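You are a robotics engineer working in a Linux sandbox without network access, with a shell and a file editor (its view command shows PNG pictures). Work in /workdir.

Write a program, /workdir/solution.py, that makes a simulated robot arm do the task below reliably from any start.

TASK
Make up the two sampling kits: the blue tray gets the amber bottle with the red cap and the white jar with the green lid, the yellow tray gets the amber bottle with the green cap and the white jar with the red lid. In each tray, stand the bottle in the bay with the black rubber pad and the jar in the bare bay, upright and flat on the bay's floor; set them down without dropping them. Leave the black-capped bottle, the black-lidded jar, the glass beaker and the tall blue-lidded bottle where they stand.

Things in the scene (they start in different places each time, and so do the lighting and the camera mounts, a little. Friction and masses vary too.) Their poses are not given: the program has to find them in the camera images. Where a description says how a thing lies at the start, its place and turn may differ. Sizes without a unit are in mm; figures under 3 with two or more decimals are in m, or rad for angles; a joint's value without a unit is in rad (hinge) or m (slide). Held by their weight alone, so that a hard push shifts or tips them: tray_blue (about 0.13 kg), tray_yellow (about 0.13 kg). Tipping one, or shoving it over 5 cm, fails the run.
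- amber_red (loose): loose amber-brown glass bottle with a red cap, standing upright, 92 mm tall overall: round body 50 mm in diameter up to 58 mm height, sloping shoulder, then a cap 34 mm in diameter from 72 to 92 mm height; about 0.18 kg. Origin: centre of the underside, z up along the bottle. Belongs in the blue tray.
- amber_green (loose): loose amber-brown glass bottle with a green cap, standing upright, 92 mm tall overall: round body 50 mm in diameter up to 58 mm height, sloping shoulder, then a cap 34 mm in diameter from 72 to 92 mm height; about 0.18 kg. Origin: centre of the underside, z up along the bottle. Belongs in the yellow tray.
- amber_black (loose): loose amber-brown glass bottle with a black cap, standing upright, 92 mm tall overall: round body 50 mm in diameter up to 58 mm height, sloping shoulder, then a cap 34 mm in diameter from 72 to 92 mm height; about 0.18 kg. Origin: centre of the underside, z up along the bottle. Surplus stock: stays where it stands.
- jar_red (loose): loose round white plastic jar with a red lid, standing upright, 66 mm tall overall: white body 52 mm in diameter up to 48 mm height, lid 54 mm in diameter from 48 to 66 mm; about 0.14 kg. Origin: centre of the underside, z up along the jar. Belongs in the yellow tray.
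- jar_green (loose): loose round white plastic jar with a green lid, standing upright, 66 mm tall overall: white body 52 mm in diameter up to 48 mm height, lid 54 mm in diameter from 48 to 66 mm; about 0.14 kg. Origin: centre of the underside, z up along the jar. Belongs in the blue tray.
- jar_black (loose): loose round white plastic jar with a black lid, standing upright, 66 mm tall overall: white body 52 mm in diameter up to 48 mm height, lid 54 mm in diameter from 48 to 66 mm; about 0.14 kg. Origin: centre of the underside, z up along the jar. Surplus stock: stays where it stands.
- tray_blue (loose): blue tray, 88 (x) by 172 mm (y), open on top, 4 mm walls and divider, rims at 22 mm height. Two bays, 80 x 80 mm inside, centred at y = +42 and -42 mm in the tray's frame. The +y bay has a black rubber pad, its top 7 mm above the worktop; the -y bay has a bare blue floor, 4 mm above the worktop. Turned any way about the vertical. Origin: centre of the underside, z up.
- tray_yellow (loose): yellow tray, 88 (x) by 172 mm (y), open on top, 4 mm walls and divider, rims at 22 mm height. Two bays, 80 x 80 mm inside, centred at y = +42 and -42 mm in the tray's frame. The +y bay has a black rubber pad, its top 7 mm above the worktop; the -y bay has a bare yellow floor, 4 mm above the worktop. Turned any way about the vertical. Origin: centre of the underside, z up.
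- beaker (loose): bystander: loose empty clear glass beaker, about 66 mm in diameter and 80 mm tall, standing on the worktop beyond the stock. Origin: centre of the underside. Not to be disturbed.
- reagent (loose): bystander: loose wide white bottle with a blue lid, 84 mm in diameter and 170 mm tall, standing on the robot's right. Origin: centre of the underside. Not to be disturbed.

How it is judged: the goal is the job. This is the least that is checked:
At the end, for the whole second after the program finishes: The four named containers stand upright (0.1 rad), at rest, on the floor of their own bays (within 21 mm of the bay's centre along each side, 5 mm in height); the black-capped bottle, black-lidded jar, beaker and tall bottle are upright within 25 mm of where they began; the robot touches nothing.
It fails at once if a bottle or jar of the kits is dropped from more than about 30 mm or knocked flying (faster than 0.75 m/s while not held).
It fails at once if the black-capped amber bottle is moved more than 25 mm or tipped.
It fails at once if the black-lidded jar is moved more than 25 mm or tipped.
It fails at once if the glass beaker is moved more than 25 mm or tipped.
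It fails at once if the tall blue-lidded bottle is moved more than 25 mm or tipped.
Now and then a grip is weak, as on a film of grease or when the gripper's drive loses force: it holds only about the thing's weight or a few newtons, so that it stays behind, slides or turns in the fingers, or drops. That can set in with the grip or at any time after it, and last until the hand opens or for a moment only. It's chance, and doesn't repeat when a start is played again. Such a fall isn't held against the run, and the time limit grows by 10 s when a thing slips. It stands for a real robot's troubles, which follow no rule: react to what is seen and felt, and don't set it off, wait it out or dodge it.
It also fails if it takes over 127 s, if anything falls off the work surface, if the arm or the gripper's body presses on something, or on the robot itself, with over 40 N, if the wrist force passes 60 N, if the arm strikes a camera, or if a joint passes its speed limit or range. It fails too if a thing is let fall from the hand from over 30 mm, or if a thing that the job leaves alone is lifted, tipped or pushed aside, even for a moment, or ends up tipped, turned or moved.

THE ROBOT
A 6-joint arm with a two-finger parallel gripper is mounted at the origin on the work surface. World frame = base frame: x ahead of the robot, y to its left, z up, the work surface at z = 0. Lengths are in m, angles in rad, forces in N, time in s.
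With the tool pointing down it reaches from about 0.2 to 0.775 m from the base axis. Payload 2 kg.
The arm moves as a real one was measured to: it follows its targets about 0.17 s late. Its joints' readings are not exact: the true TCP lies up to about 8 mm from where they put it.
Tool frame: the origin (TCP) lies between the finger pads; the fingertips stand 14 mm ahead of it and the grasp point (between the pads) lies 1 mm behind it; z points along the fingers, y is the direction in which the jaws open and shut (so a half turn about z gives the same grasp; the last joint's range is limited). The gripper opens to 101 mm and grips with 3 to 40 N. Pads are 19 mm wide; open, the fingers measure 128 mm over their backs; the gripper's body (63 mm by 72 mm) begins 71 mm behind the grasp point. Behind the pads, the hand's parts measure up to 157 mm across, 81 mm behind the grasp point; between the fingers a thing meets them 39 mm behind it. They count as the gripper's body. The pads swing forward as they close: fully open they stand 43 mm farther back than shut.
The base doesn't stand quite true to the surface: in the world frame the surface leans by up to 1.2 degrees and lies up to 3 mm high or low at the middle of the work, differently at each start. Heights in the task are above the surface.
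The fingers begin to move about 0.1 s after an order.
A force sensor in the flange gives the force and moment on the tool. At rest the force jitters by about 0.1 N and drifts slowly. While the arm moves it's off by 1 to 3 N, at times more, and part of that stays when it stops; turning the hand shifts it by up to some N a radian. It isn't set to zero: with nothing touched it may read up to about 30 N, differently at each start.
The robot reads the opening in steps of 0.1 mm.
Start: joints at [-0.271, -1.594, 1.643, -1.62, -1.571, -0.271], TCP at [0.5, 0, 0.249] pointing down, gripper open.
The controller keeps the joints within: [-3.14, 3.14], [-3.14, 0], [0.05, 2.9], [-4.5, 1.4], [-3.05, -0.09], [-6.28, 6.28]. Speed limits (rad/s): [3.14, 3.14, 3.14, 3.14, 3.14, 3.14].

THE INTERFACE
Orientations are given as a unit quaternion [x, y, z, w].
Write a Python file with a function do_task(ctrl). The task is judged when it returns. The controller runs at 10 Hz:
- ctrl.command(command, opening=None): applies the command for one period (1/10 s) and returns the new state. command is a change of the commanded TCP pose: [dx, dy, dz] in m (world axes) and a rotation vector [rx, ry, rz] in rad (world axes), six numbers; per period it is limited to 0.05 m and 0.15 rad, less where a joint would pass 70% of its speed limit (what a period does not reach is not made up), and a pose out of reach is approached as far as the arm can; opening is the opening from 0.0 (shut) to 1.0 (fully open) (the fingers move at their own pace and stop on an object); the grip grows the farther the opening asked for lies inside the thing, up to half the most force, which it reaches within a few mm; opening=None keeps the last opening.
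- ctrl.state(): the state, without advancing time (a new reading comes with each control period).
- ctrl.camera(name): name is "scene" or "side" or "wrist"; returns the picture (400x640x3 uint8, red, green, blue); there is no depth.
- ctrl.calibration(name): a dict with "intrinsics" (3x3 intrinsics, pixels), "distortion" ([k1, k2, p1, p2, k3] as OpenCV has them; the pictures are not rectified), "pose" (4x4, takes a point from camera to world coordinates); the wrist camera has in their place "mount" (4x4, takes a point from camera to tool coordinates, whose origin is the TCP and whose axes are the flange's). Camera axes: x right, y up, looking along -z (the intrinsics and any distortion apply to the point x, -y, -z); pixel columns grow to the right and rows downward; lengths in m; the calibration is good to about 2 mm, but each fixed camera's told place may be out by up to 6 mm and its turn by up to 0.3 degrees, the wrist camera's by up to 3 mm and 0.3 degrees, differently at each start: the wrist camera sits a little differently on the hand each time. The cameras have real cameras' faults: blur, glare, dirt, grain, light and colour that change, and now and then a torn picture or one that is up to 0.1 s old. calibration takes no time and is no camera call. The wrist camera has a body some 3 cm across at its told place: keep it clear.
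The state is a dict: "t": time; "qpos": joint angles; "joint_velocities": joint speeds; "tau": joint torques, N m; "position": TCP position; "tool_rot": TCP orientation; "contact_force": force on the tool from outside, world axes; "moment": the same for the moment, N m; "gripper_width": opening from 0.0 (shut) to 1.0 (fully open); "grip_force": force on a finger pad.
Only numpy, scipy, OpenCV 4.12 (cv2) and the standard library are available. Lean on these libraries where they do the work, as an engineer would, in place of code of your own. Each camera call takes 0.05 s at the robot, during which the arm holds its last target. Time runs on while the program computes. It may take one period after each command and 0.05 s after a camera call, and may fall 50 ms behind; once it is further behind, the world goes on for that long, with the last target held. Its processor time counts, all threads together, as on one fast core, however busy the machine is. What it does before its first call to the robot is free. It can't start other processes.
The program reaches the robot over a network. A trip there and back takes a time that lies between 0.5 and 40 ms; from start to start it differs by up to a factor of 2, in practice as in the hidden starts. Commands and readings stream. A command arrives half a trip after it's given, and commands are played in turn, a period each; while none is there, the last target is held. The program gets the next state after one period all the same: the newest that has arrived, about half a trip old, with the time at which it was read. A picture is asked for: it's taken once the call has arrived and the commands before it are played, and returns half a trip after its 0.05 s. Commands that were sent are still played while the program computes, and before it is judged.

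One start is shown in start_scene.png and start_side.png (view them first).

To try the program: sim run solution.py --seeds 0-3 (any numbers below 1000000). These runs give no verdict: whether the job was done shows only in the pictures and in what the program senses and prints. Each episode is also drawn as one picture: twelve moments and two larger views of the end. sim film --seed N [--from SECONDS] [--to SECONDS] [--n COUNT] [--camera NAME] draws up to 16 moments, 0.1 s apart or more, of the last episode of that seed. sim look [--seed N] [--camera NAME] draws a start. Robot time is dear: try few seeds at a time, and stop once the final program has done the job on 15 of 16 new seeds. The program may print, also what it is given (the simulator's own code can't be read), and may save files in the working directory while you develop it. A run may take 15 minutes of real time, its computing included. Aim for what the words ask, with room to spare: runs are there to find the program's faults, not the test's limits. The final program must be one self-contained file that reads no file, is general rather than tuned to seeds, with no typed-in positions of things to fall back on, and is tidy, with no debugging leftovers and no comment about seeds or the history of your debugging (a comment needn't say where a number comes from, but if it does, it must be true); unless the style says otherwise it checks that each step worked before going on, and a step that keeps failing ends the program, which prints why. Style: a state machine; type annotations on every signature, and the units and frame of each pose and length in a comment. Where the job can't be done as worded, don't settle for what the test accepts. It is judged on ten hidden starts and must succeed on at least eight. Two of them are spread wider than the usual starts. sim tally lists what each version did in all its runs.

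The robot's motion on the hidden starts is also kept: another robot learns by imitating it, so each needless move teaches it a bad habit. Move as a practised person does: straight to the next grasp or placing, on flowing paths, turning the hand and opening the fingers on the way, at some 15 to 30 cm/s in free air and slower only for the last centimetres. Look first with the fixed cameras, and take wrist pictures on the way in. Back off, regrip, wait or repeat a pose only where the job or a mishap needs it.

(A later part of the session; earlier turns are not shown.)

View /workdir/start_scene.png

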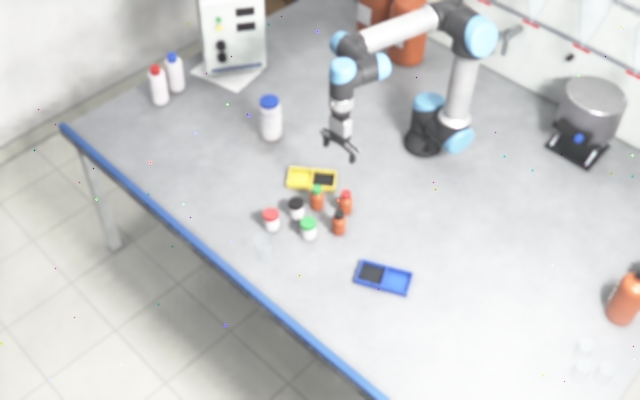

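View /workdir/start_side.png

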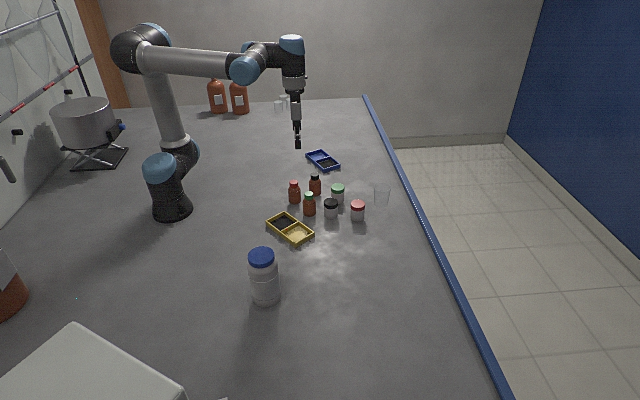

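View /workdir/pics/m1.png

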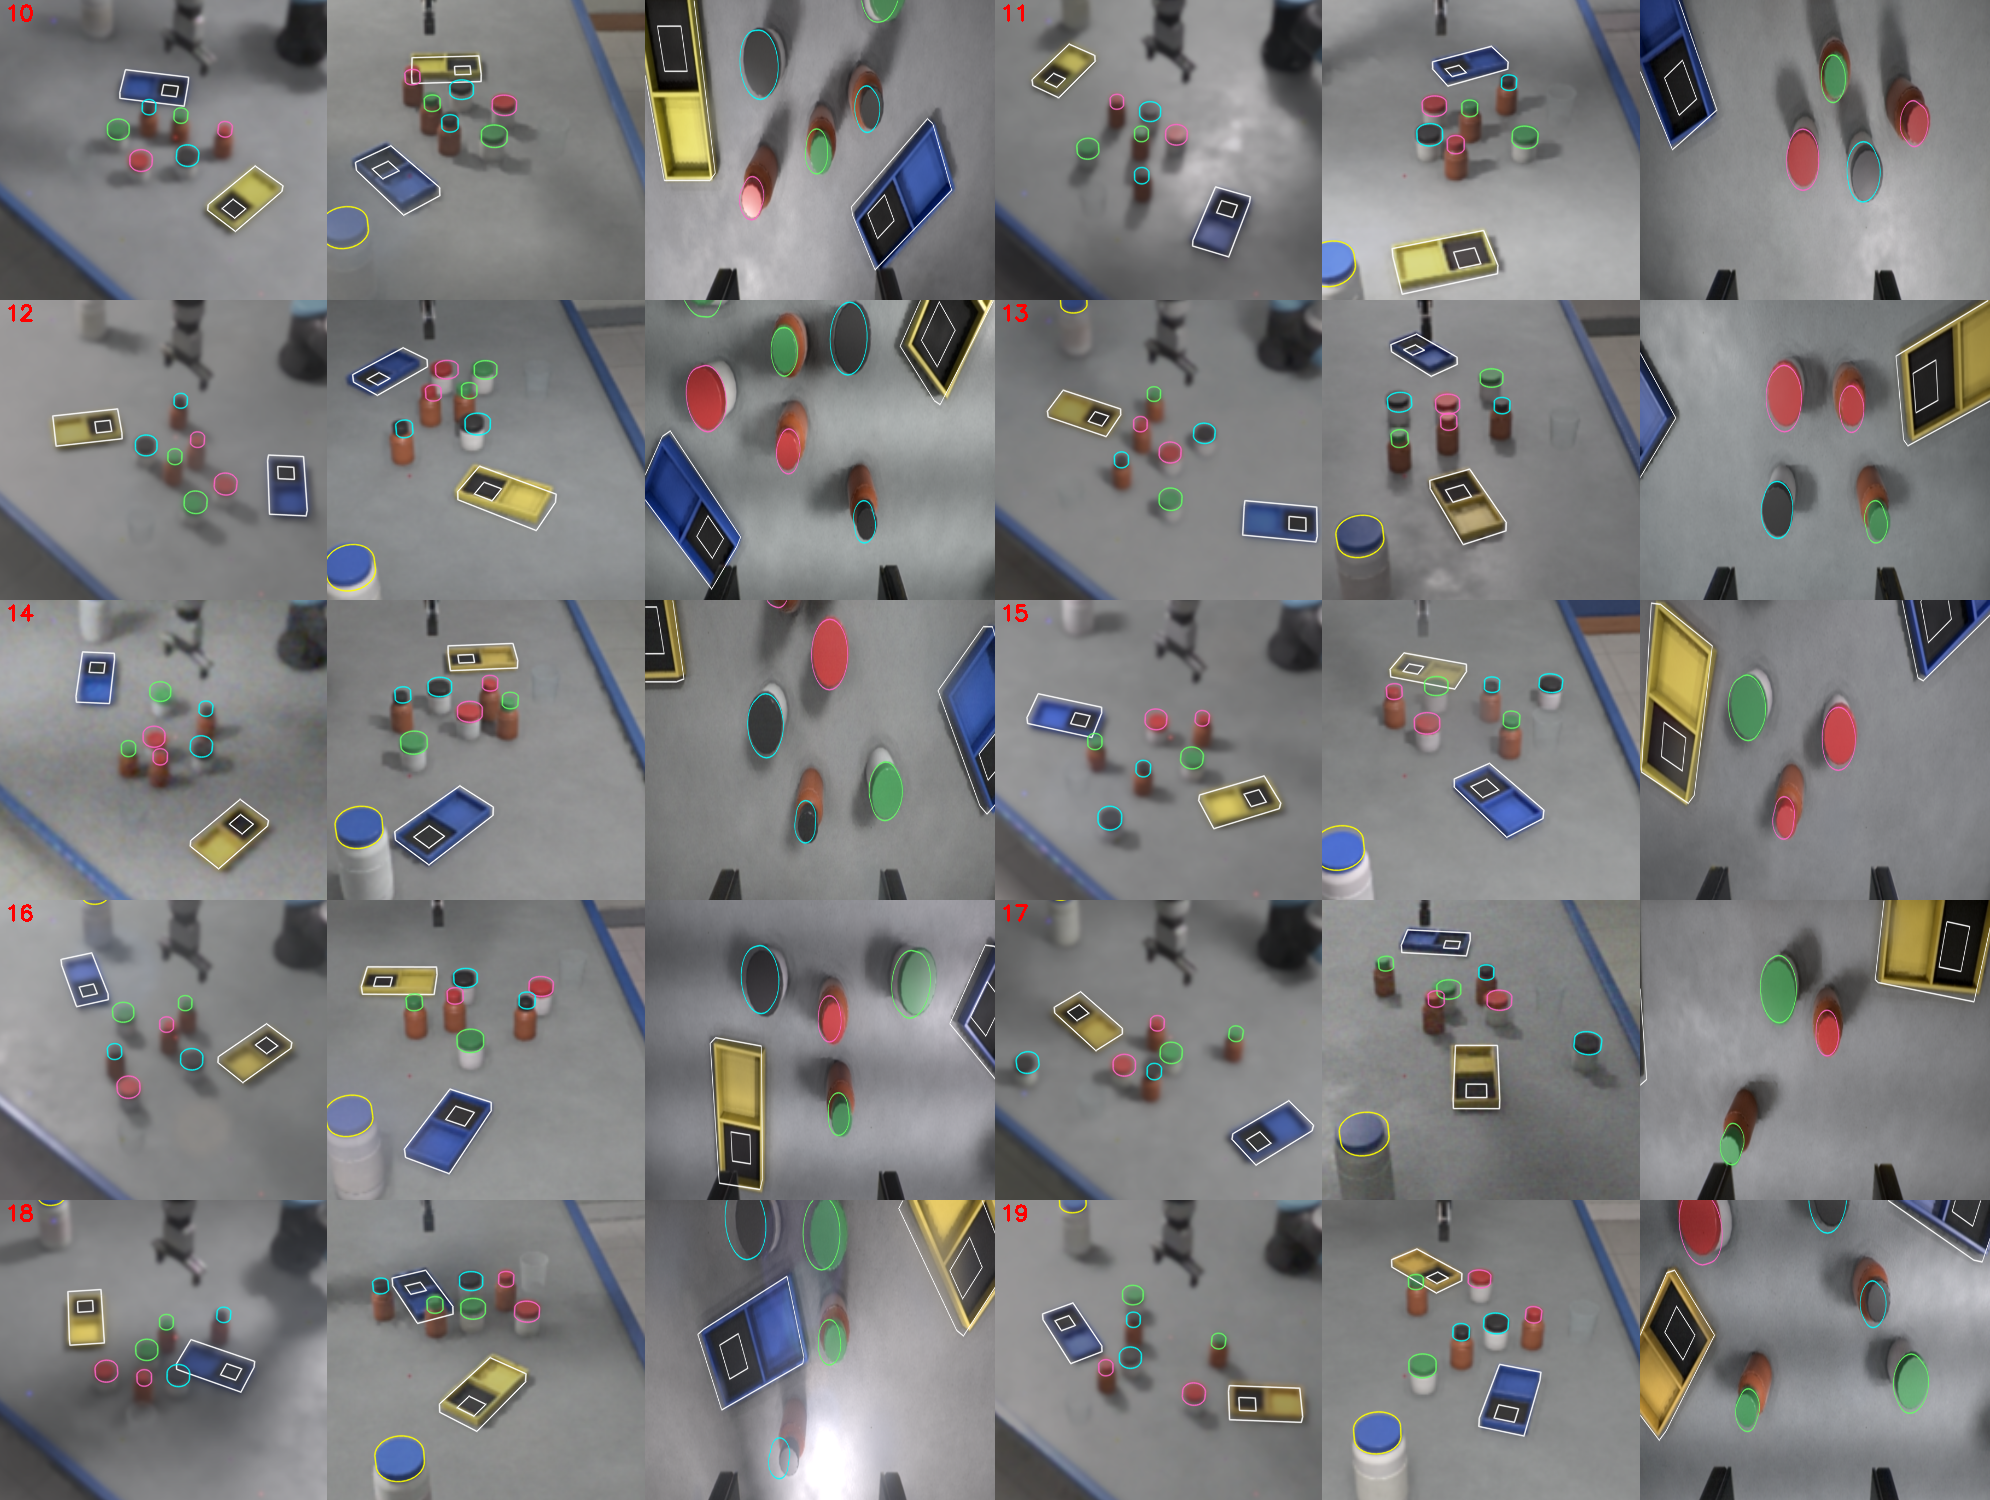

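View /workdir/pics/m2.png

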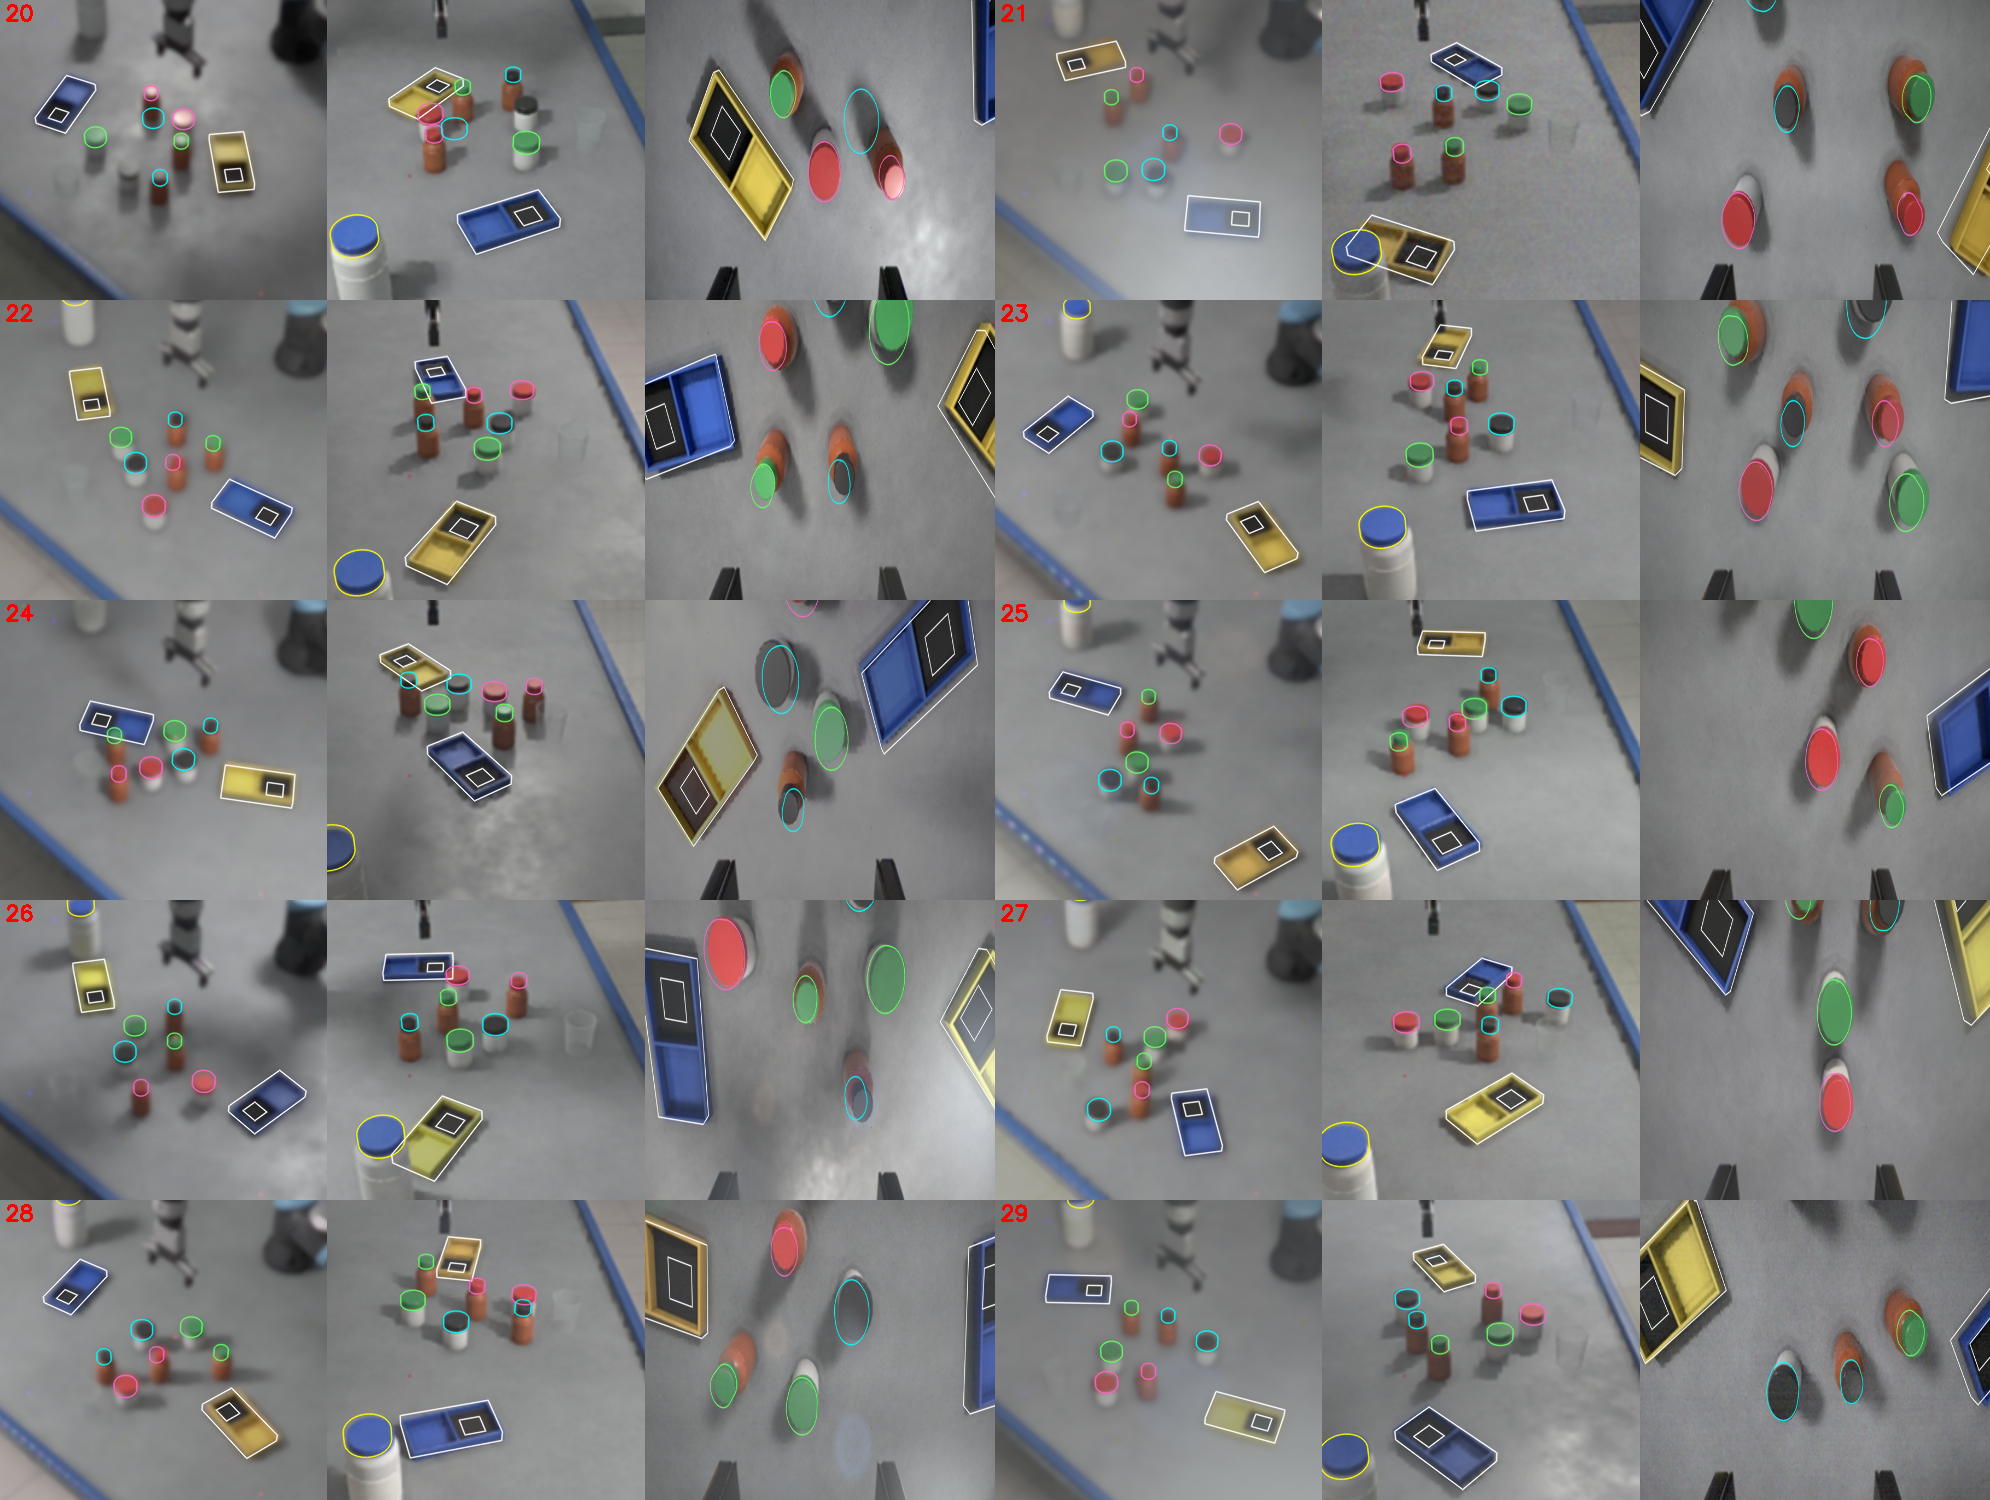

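```bash
cd /workdir; cat > dev/t2.py <<'E'
import sys,pickle,time; sys.path.insert(0,'dev')
from t1 import *
def load2(s):
    d=pickle.load(open(f'data/s{s}.pkl','rb'))
    return [View(Camera(d[n+'_cal']),np.mean(d[n],0).astype(np.float32)) for n in ('scene','side')]
R=pickle.load(open('data/res.pkl','rb'))
T=[]
for s in range(30):
    v=load2(s)[1]
    g=np.log(v.raw.mean(2)+8)
    hp=cv2.GaussianBlur(g,(0,0),.6)-cv2.GaussianBlur(g,(0,0),2)
    t=cv2.resize(np.clip(128+hp[150:240,330:430]*1500,0,255).astype(np.uint8),None,fx=3.3,fy=3.3,interpolation=cv2.INTER_CUBIC)
    cv2.putText(t,str(s),(5,20),0,.7,255,2);T.append(t)
cv2.imwrite('pics/m0.png',np.vstack([np.hstack(T[i:i+6]) for i in range(0,30,6)]))
E
python3 dev/t2.py
cat > dev/probe2.py <<'E'
import numpy as np, pickle
def do_task(ctrl):
    L=[];P=[]
    def go(d,n,o=None):
        for _ in range(n): s=ctrl.command(d,o); L.append((np.array(d),o,s))
    def pic(*ns):
        for n in ns:
            a=ctrl.state(); im=ctrl.camera(n); P.append((n,a,ctrl.state(),im))
    Z=[0]*6
    pic('wrist','side')
    go([0,0,0,0,0,.1571/1.5],15); go(Z,4)
    for o in (1,.8,.6,.53,.34,0):
        go(Z,8,o); pic('wrist','side')
    go(Z,12,.8)
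    go([0,0,0,0,0,-.1571/1.5],15); go(Z,4); pic('wrist')
    for sg in (1,-1):
        for i in range(6):
            go([0,.02*sg,0,0,0,0],1); 
            if sg>0 or i%2: pic('wrist')
        go(Z,6); pic('wrist')
    go([0,0,-.015,0,0,0],6);go(Z,6);pic('wrist')
    pickle.dump((L,P,{n:ctrl.calibration(n) for n in ('side','wrist')}),open('data/motion.pkl','wb'))
E
sim run dev/probe2.py --seeds 3; python3 - <<'E'
import pickle,numpy as np,cv2
L,P,C=pickle.load(open('/workdir/data/motion.pkl','rb'))
np.set_printoptions(precision=4,suppress=True,linewidth=160)
for d,o,s in L[::1]: print(f"{s['t']:.3f}",d[[1,2,5]],o,s['position'],s['qpos'][5].round(3),s['contact_force'].round(1),round(s['gripper_width']*101,1),round(s['grip_force'],1))
for n,a,b,im in P: print(n,round(a['t'],3),round(b['t'],3),a['position'][1],b['position'][1])
W=[p[3] for p in P if p[0]=='wrist'];S=[cv2.resize(p[3][70:170,240:400],(640,400),interpolation=cv2.INTER_CUBIC) for p in P if p[0]=='side']
cv2.imwrite('/workdir/pics/m1.png',np.vstack([np.hstack(W[1:4]),np.hstack(S[1:4]),np.hstack(W[4:7]),np.hstack([S[4],S[6],W[11]])])[...,::-1])
E
```

View /workdir/pics/m0.png

View /workdir/pics/m1.png

```text
seed 3: ran (16.15 s, 0.07 s of it while the program computed)
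  peaks (forces smoothed over 0.04 s; joint_speed as a share of its limit): {'wrist_N': 1.12, 'joint_speed': 0.33}
seed 3 drawn, picture: /workdir/pics/film_33_3.png
1 run
0.200 [0.     0.     0.1047] None [0.5   0.    0.249] -0.279 [ 6.5 -0.2  1.6] 101.0 0.0
0.300 [0.     0.     0.1047] None [0.5   0.    0.249] -0.334 [ 6.1  0.4 -0.4] 101.0 0.0
0.400 [0.     0.     0.1047] None [0.5   0.    0.249] -0.419 [ 6.3 -0.   0.2] 101.0 0.0
0.500 [0.     0.     0.1047] None [0.5   0.    0.249] -0.517 [ 5.7 -1.5  0.6] 101.0 0.0
0.600 [0.     0.     0.1047] None [ 0.5   -0.     0.249] -0.62 [5.8 0.6 0.4] 101.0 0.0
0.700 [0.     0.     0.1047] None [0.5   0.    0.249] -0.724 [6.6 0.1 0.6] 101.0 0.0
0.800 [0.     0.     0.1047] None [0.5   0.    0.249] -0.828 [ 6.   0.4 -0.6] 101.0 0.0
0.900 [0.     0.     0.1047] None [ 0.5   -0.     0.249] -0.933 [ 6.2  1.  -0.4] 101.0 0.0
1.000 [0.     0.     0.1047] None [0.5   0.    0.249] -1.038 [ 5.8  0.3 -0.1] 101.0 0.0
1.100 [0.     0.     0.1047] None [0.5   0.    0.249] -1.143 [6.  0.3 0.3] 101.0 0.0
1.200 [0.     0.     0.1047] None [ 0.5   -0.     0.249] -1.247 [ 5.2 -0.4 -0.2] 101.0 0.0
1.300 [0.     0.     0.1047] None [0.5   0.    0.249] -1.352 [5.5 0.  0.2] 101.0 0.0
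1.400 [0.     0.     0.1047] None [0.5   0.    0.249] -1.457 [ 5.9 -0.3  0.1] 101.0 0.0
1.500 [0.     0.     0.1047] None [ 0.5   -0.     0.249] -1.561 [ 4.6 -0.4 -0.4] 101.0 0.0
1.600 [0.     0.     0.1047] None [0.5   0.    0.249] -1.666 [ 4.8 -0.9  1.3] 101.0 0.0
1.700 [0 0 0] None [ 0.5   -0.     0.249] -1.763 [ 5.1 -0.1  1.1] 101.0 0.0
1.800 [0 0 0] None [ 0.5   -0.     0.249] -1.813 [ 5.3 -0.6  0.2] 101.0 0.0
1.900 [0 0 0] None [0.5   0.    0.249] -1.832 [ 5.1 -0.8  0. ] 101.0 0.0
2.000 [0 0 0] None [ 0.5   -0.     0.249] -1.839 [ 5.3 -0.6  0.2] 101.0 0.0
2.100 [0 0 0] 1 [0.5   0.    0.249] -1.841 [ 5.1 -0.7 -0.2] 101.0 0.0
2.200 [0 0 0] 1 [0.5   0.    0.249] -1.842 [ 5.3 -0.3 -0.4] 101.0 0.0
2.300 [0 0 0] 1 [ 0.5   -0.     0.249] -1.842 [ 5.4 -0.6 -0.3] 101.0 0.0
2.400 [0 0 0] 1 [0.5   0.    0.249] -1.842 [ 5.1 -0.3  0.2] 101.0 0.0
2.500 [0 0 0] 1 [0.5   0.    0.249] -1.842 [ 5.4 -0.8 -0.3] 101.0 0.0
2.600 [0 0 0] 1 [0.5   0.    0.249] -1.842 [ 5.3 -0.7 -0.4] 101.0 0.0
2.700 [0 0 0] 1 [0.5   0.    0.249] -1.842 [ 5.  -0.3 -0.4] 101.0 0.0
2.800 [0 0 0] 1 [ 0.5   -0.     0.249] -1.842 [ 5.4 -0.9 -0.6] 101.0 0.0
3.008 [0 0 0] 0.8 [0.5   0.    0.249] -1.842 [ 5.4 -0.8 -0.5] 101.0 0.0
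3.108 [0 0 0] 0.8 [0.5   0.    0.249] -1.842 [ 5.5 -0.4 -0.7] 94.7 0.0
3.208 [0 0 0] 0.8 [0.5   0.    0.249] -1.842 [ 5.2 -0.5 -0.7] 85.0 0.0
3.308 [0 0 0] 0.8 [0.5   0.    0.249] -1.842 [ 5.3 -0.4 -0.1] 80.8 0.0
3.408 [0 0 0] 0.8 [ 0.5   -0.     0.249] -1.842 [ 5.4 -0.8 -0.3] 80.8 0.0
3.508 [0 0 0] 0.8 [0.5   0.    0.249] -1.842 [ 5.3 -0.5 -0.4] 80.8 0.0
3.608 [0 0 0] 0.8 [ 0.5   -0.     0.249] -1.842 [ 5.1 -0.8 -0.5] 80.8 0.0
3.708 [0 0 0] 0.8 [ 0.5   -0.     0.249] -1.842 [ 5.2 -0.4 -0.3] 80.8 0.0
3.908 [0 0 0] 0.6 [0.5   0.    0.249] -1.842 [ 5.1 -0.5 -0.5] 80.8 0.0
4.008 [0 0 0] 0.6 [0.5   0.    0.249] -1.842 [ 5.4 -0.8 -0.4] 69.4 0.0
4.108 [0 0 0] 0.6 [0.5   0.    0.249] -1.842 [ 5.3 -0.6 -0.3] 60.7 0.0
4.208 [0 0 0] 0.6 [0.5   0.    0.249] -1.842 [ 5.  -0.6 -0.3] 60.6 0.0
4.308 [0 0 0] 0.6 [0.5   0.    0.249] -1.842 [ 5.3 -0.8 -0.2] 60.6 0.0
4.408 [0 0 0] 0.6 [0.5   0.    0.249] -1.842 [ 5.2 -0.3 -0.4] 60.6 0.0
4.508 [0 0 0] 0.6 [0.5   0.    0.249] -1.842 [ 5.2 -0.6  0.1] 60.6 0.0
4.608 [0 0 0] 0.6 [ 0.5   -0.     0.249] -1.842 [ 5.3 -0.6 -0.1] 60.6 0.0
4.808 [0 0 0] 0.53 [0.5   0.    0.249] -1.842 [ 5.4 -0.6 -0. ] 60.6 0.0
4.908 [0 0 0] 0.53 [ 0.5   -0.     0.249] -1.842 [ 4.9 -0.3 -0.3] 53.6 0.0
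5.008 [0 0 0] 0.53 [0.5   0.    0.249] -1.842 [ 5.  -0.6 -0.2] 53.5 0.0
5.108 [0 0 0] 0.53 [ 0.5   -0.     0.249] -1.842 [ 4.9 -0.8 -0.1] 53.5 0.0
5.208 [0 0 0] 0.53 [0.5   0.    0.249] -1.842 [ 4.9 -0.6 -0.4] 53.5 0.0
5.308 [0 0 0] 0.53 [0.5   0.    0.249] -1.842 [ 5.1 -0.6 -0.3] 53.5 0.0
5.408 [0 0 0] 0.53 [0.5   0.    0.249] -1.842 [ 5.3 -0.4 -0.6] 53.5 0.0
5.508 [0 0 0] 0.53 [0.5   0.    0.249] -1.842 [ 5.1 -0.7 -0.3] 53.5 0.0
5.708 [0 0 0] 0.34 [0.5   0.    0.249] -1.842 [ 5.2 -0.4 -0.2] 53.5 0.0
5.808 [0 0 0] 0.34 [0.5   0.    0.249] -1.842 [ 5.1 -0.6 -0.3] 42.1 0.0
5.908 [0 0 0] 0.34 [0.5   0.    0.249] -1.842 [ 5.3 -0.4 -0.3] 34.4 0.0
6.008 [0 0 0] 0.34 [0.5   0.    0.249] -1.842 [ 5.2 -0.3 -0.3] 34.3 0.0
6.108 [0 0 0] 0.34 [0.5   0.    0.249] -1.842 [ 5.1 -0.4 -0.1] 34.3 0.0
6.208 [0 0 0] 0.34 [0.5   0.    0.249] -1.842 [ 5.2 -0.8 -0.1] 34.3 0.0
6.308 [0 0 0] 0.34 [0.5   0.    0.249] -1.842 [ 5.2 -0.4 -0. ] 34.3 0.0
6.408 [0 0 0] 0.34 [0.5   0.    0.249] -1.842 [ 5.6 -0.2 -0.3] 34.3 0.0
6.617 [0 0 0] 0 [ 0.5   -0.     0.249] -1.842 [ 5.3 -0.4 -0.2] 34.3 0.0
6.717 [0 0 0] 0 [0.5   0.    0.249] -1.842 [ 5.  -0.3 -0.5] 23.0 0.0
6.817 [0 0 0] 0 [ 0.5   -0.     0.249] -1.842 [ 5.2 -0.5 -0. ] 10.2 0.0
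6.917 [0 0 0] 0 [0.5   0.    0.249] -1.842 [ 5.4 -0.4 -0.4] 0.1 0.0
7.017 [0 0 0] 0 [ 0.5   -0.     0.249] -1.842 [ 5.1 -0.2 -0.2] -0.0 0.0
7.117 [0 0 0] 0 [0.5   0.    0.249] -1.842 [ 5.2 -0.1 -0.2] -0.0 0.0
7.217 [0 0 0] 0 [0.5   0.    0.249] -1.842 [ 5.3 -0.7 -0.6] -0.0 0.0
7.317 [0 0 0] 0 [0.5   0.    0.249] -1.842 [ 5.1 -0.2 -0.4] -0.0 0.0
7.517 [0 0 0] 0.8 [0.5   0.    0.249] -1.842 [ 5.2 -0.3 -0.3] -0.0 0.0
7.617 [0 0 0] 0.8 [ 0.5   -0.     0.249] -1.842 [ 5.1 -0.4 -0. ] 11.3 0.0
7.717 [0 0 0] 0.8 [0.5   0.    0.249] -1.842 [ 4.8 -0.6 -0.2] 24.1 0.0
7.817 [0 0 0] 0.8 [ 0.5   -0.     0.249] -1.842 [ 5.4 -0.3  0.1] 36.9 0.0
7.917 [0 0 0] 0.8 [ 0.5   -0.     0.249] -1.842 [ 5.  -0.5 -0.1] 49.5 0.0
8.017 [0 0 0] 0.8 [0.5   0.    0.249] -1.842 [ 5.1 -0.3  0.2] 62.3 0.0
8.117 [0 0 0] 0.8 [0.5   0.    0.249] -1.842 [ 5.2 -0.7  0. ] 75.0 0.0
8.217 [0 0 0] 0.8 [ 0.5   -0.     0.249] -1.842 [ 5.3 -0.4 -0.3] 80.8 0.0
8.317 [0 0 0] 0.8 [0.5   0.    0.249] -1.842 [ 5.  -0.7 -0.4] 80.8 0.0
8.417 [0 0 0] 0.8 [0.5   0.    0.249] -1.842 [ 5.1 -0.4 -0.5] 80.8 0.0
8.517 [0 0 0] 0.8 [0.5   0.    0.249] -1.842 [ 5.3 -0.3 -0.1] 80.8 0.0
8.617 [0 0 0] 0.8 [0.5   0.    0.249] -1.842 [ 4.9 -0.1 -0.5] 80.8 0.0
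8.717 [ 0.      0.     -0.1047] None [0.5   0.    0.249] -1.834 [ 4.7 -0.1 -0.3] 80.8 0.0
8.817 [ 0.      0.     -0.1047] None [0.5   0.    0.249] -1.78 [ 5.4 -0.2 -0.3] 80.8 0.0
8.917 [ 0.      0.     -0.1047] None [ 0.5   -0.     0.249] -1.694 [ 5.2 -0.4  0.1] 80.8 0.0
9.017 [ 0.      0.     -0.1047] None [ 0.5   -0.     0.249] -1.596 [ 5.8 -0.1 -0.1] 80.8 0.0
9.117 [ 0.      0.     -0.1047] None [ 0.5   -0.     0.249] -1.494 [ 6.3 -0.4 -0. ] 80.8 0.0
9.217 [ 0.      0.     -0.1047] None [ 0.5   -0.     0.249] -1.39 [5.  0.3 0.5] 80.8 0.0
9.317 [ 0.      0.     -0.1047] None [0.5   0.    0.249] -1.285 [ 5.1 -0.6  0. ] 80.8 0.0
9.417 [ 0.      0.     -0.1047] None [0.5   0.    0.249] -1.181 [4.9 0.3 0.6] 80.8 0.0
9.517 [ 0.      0.     -0.1047] None [0.5   0.    0.249] -1.076 [ 5.9 -0.3  0.7] 80.8 0.0
9.617 [ 0.      0.     -0.1047] None [ 0.5   -0.     0.249] -0.971 [ 5.6 -0.3  0.7] 80.8 0.0
9.717 [ 0.      0.     -0.1047] None [ 0.5   -0.     0.249] -0.866 [ 6.2 -0.4  0.5] 80.8 0.0
9.817 [ 0.      0.     -0.1047] None [ 0.5   -0.     0.249] -0.762 [6.6 0.2 0.3] 80.8 0.0
9.917 [ 0.      0.     -0.1047] None [0.5   0.    0.249] -0.657 [6.1 0.1 0.6] 80.8 0.0
10.017 [ 0.      0.     -0.1047] None [0.5   0.    0.249] -0.552 [ 6.2  0.9 -0.3] 80.8 0.0
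10.117 [ 0.      0.     -0.1047] None [0.5   0.    0.249] -0.447 [5.8 0.1 0.1] 80.8 0.0
10.217 [0 0 0] None [0.5   0.    0.249] -0.351 [ 6.3 -0.6 -0.1] 80.8 0.0
10.317 [0 0 0] None [0.5   0.    0.249] -0.3 [ 6.1 -0.6 -0.1] 80.8 0.0
10.417 [0 0 0] None [0.5   0.    0.249] -0.281 [ 5.6 -0.3 -0.2] 80.8 0.0
10.517 [0 0 0] None [0.5   0.    0.249] -0.275 [ 5.7 -0.3  0.3] 80.8 0.0
10.667 [0.02 0.   0.  ] None [0.5    0.0013 0.249 ] -0.269 [ 6.2 -1.9 -0.2] 80.8 0.0
10.817 [0.02 0.   0.  ] None [0.5001 0.0153 0.249 ] -0.24 [ 6.2 -0.5  0.8] 80.8 0.0
10.967 [0.02 0.   0.  ] None [0.5002 0.0342 0.249 ] -0.202 [ 6.5 -0.9  0. ] 80.8 0.0
11.125 [0.02 0.   0.  ] None [0.5002 0.0546 0.249 ] -0.161 [ 6.8 -0.1 -0.6] 80.8 0.0
11.275 [0.02 0.   0.  ] None [0.5002 0.0741 0.249 ] -0.121 [ 6.3 -0.6 -0.6] 80.8 0.0
11.425 [0.02 0.   0.  ] None [0.5002 0.094  0.249 ] -0.081 [ 6.5 -0.8 -0.2] 80.8 0.0
11.575 [0 0 0] None [0.5001 0.1126 0.249 ] -0.043 [5.8 1.  0.6] 80.8 0.0
11.675 [0 0 0] None [0.5    0.1176 0.249 ] -0.033 [ 6.2 -0.6  0.1] 80.8 0.0
11.775 [0 0 0] None [0.5    0.1192 0.249 ] -0.03 [ 6.3 -0.6  0.1] 80.8 0.0
11.875 [0 0 0] None [0.5    0.1197 0.249 ] -0.029 [ 6.3 -0.6  0. ] 80.8 0.0
11.975 [0 0 0] None [0.5    0.1199 0.249 ] -0.028 [ 6.4 -0.5 -0.3] 80.8 0.0
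12.075 [0 0 0] None [0.5   0.12  0.249] -0.028 [ 6.5 -0.7 -0.2] 80.8 0.0
12.225 [-0.02  0.    0.  ] None [0.5    0.1186 0.249 ] -0.031 [5.7 0.9 0.5] 80.8 0.0
12.325 [-0.02  0.    0.  ] None [0.5001 0.1084 0.249 ] -0.052 [7.  0.8 0.5] 80.8 0.0
12.475 [-0.02  0.    0.  ] None [0.5002 0.0866 0.249 ] -0.096 [ 5.7 -0.  -0.1] 80.8 0.0
12.575 [-0.02  0.    0.  ] None [0.5003 0.0711 0.249 ] -0.127 [ 7.   0.9 -0.1] 80.8 0.0
12.725 [-0.02  0.    0.  ] None [0.5003 0.0471 0.249 ] -0.176 [7.  1.4 0.4] 80.8 0.0
12.825 [-0.02  0.    0.  ] None [0.5003 0.0313 0.249 ] -0.208 [ 6.4  0.3 -0.3] 80.8 0.0
12.975 [0 0 0] None [0.5002 0.0085 0.2489] -0.254 [ 7.1 -0.3 -0.3] 80.8 0.0
13.075 [0 0 0] None [0.5001 0.0028 0.249 ] -0.265 [ 6.2 -0.7  0.2] 80.8 0.0
13.175 [0 0 0] None [0.5    0.0009 0.249 ] -0.269 [6.7 0.1 0.2] 80.8 0.0
13.275 [0 0 0] None [0.5    0.0003 0.249 ] -0.271 [ 5.8 -0.6  0.2] 80.8 0.0
13.375 [0 0 0] None [0.5    0.0001 0.249 ] -0.271 [6.6 0.2 0.3] 80.8 0.0
13.475 [0 0 0] None [0.5    0.0001 0.249 ] -0.271 [ 6.2 -0.1 -0. ] 80.8 0.0
13.633 [ 0.    -0.015  0.   ] None [ 0.5001 -0.      0.2481] -0.271 [6.6 0.4 1. ] 80.8 0.0
13.733 [ 0.    -0.015  0.   ] None [ 0.5003 -0.0001  0.2404] -0.271 [ 5.9 -1.1  0.9] 80.8 0.0
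13.833 [ 0.    -0.015  0.   ] None [ 0.5003 -0.0001  0.228 ] -0.271 [ 7.4 -0.4  0.9] 80.8 0.0
13.933 [ 0.    -0.015  0.   ] None [ 0.5003 -0.0001  0.2138] -0.271 [5.8 0.1 0.7] 80.8 0.0
14.033 [ 0.    -0.015  0.   ] None [ 0.5003 -0.0001  0.1991] -0.271 [4.9 0.6 0.9] 80.8 0.0
14.133 [ 0.    -0.015  0.   ] None [ 0.5003 -0.0001  0.1841] -0.271 [5.1 0.4 0.6] 80.8 0.0
14.233 [0 0 0] None [ 0.5001 -0.      0.17  ] -0.271 [ 6.4 -0.6 -1.3] 80.8 0.0
14.333 [0 0 0] None [0.4999 0.     0.1627] -0.271 [6.7 0.2 0.3] 80.8 0.0
14.433 [0 0 0] None [0.5    0.     0.1603] -0.271 [ 7.1 -0.2  0.5] 80.8 0.0
14.533 [0 0 0] None [ 0.5    -0.      0.1594] -0.271 [ 6.  -0.1  0.4] 80.8 0.0
14.633 [0 0 0] None [0.5    0.     0.1591] -0.271 [ 5.8 -0.1  0.4] 80.8 0.0
14.733 [0 0 0] None [0.5   0.    0.159] -0.271 [5.8 0.1 0.5] 80.8 0.0
wrist 0.0 0.05 2.7693318502890702e-05 1.0626722528156772e-05
side 0.05 0.1 1.0626722528156772e-05 3.428615439905892e-05
wrist 2.8 2.85 -8.874391105001975e-06 1.2843766311798038e-05
side 2.85 2.908 1.2843766311798038e-05 3.458330577996412e-06
wrist 3.708 3.758 -7.309890403112347e-07 5.8909845816556e-06
side 3.758 3.808 5.8909845816556e-06 1.3480366385711365e-05
wrist 4.608 4.658 -1.210890623231005e-05 -8.336373244837175e-06
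side 4.658 4.708 -8.336373244837175e-06 1.2779167429246835e-05
wrist 5.508 5.558 8.301797397708661e-06 1.4709127381304648e-05
side 5.558 5.608 1.4709127381304648e-05 4.0503138831847875e-06
wrist 6.408 6.467 2.8824124368783017e-05 2.564447175163152e-05
side 6.467 6.517 2.564447175163152e-05 2.0305824890499727e-05
wrist 7.317 7.367 1.4243500210949099e-05 2.594748810486799e-06
side 7.367 7.417 2.594748810486799e-06 7.98348714186486e-06
wrist 10.517 10.567 2.0294611930108547e-06 -3.6939508659193527e-06
wrist 10.667 10.717 0.0013177994827610103 0.005281185883438708
wrist 10.817 10.867 0.01534674530482571 0.0217572521119023
wrist 10.967 11.025 0.03420501026708758 0.04230565996101361
wrist 11.125 11.175 0.05461314957157242 0.06135446898957538
wrist 11.275 11.325 0.07408618191766553 0.08100714756981675
wrist 11.425 11.475 0.09397551836828079 0.1009446631194122
wrist 12.075 12.125 0.11999272763788003 0.11998136429968381
wrist 12.325 12.375 0.10842560472667538 0.10070094950702625
wrist 12.575 12.625 0.07107967801798971 0.06217380039161298
wrist 12.825 12.875 0.03127103037066889 0.022288513901773204
wrist 13.475 13.533 5.0917880140089e-05 4.5758892035451214e-05
wrist 14.733 14.783 6.468334189804474e-07 7.969523589873922e-07
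```

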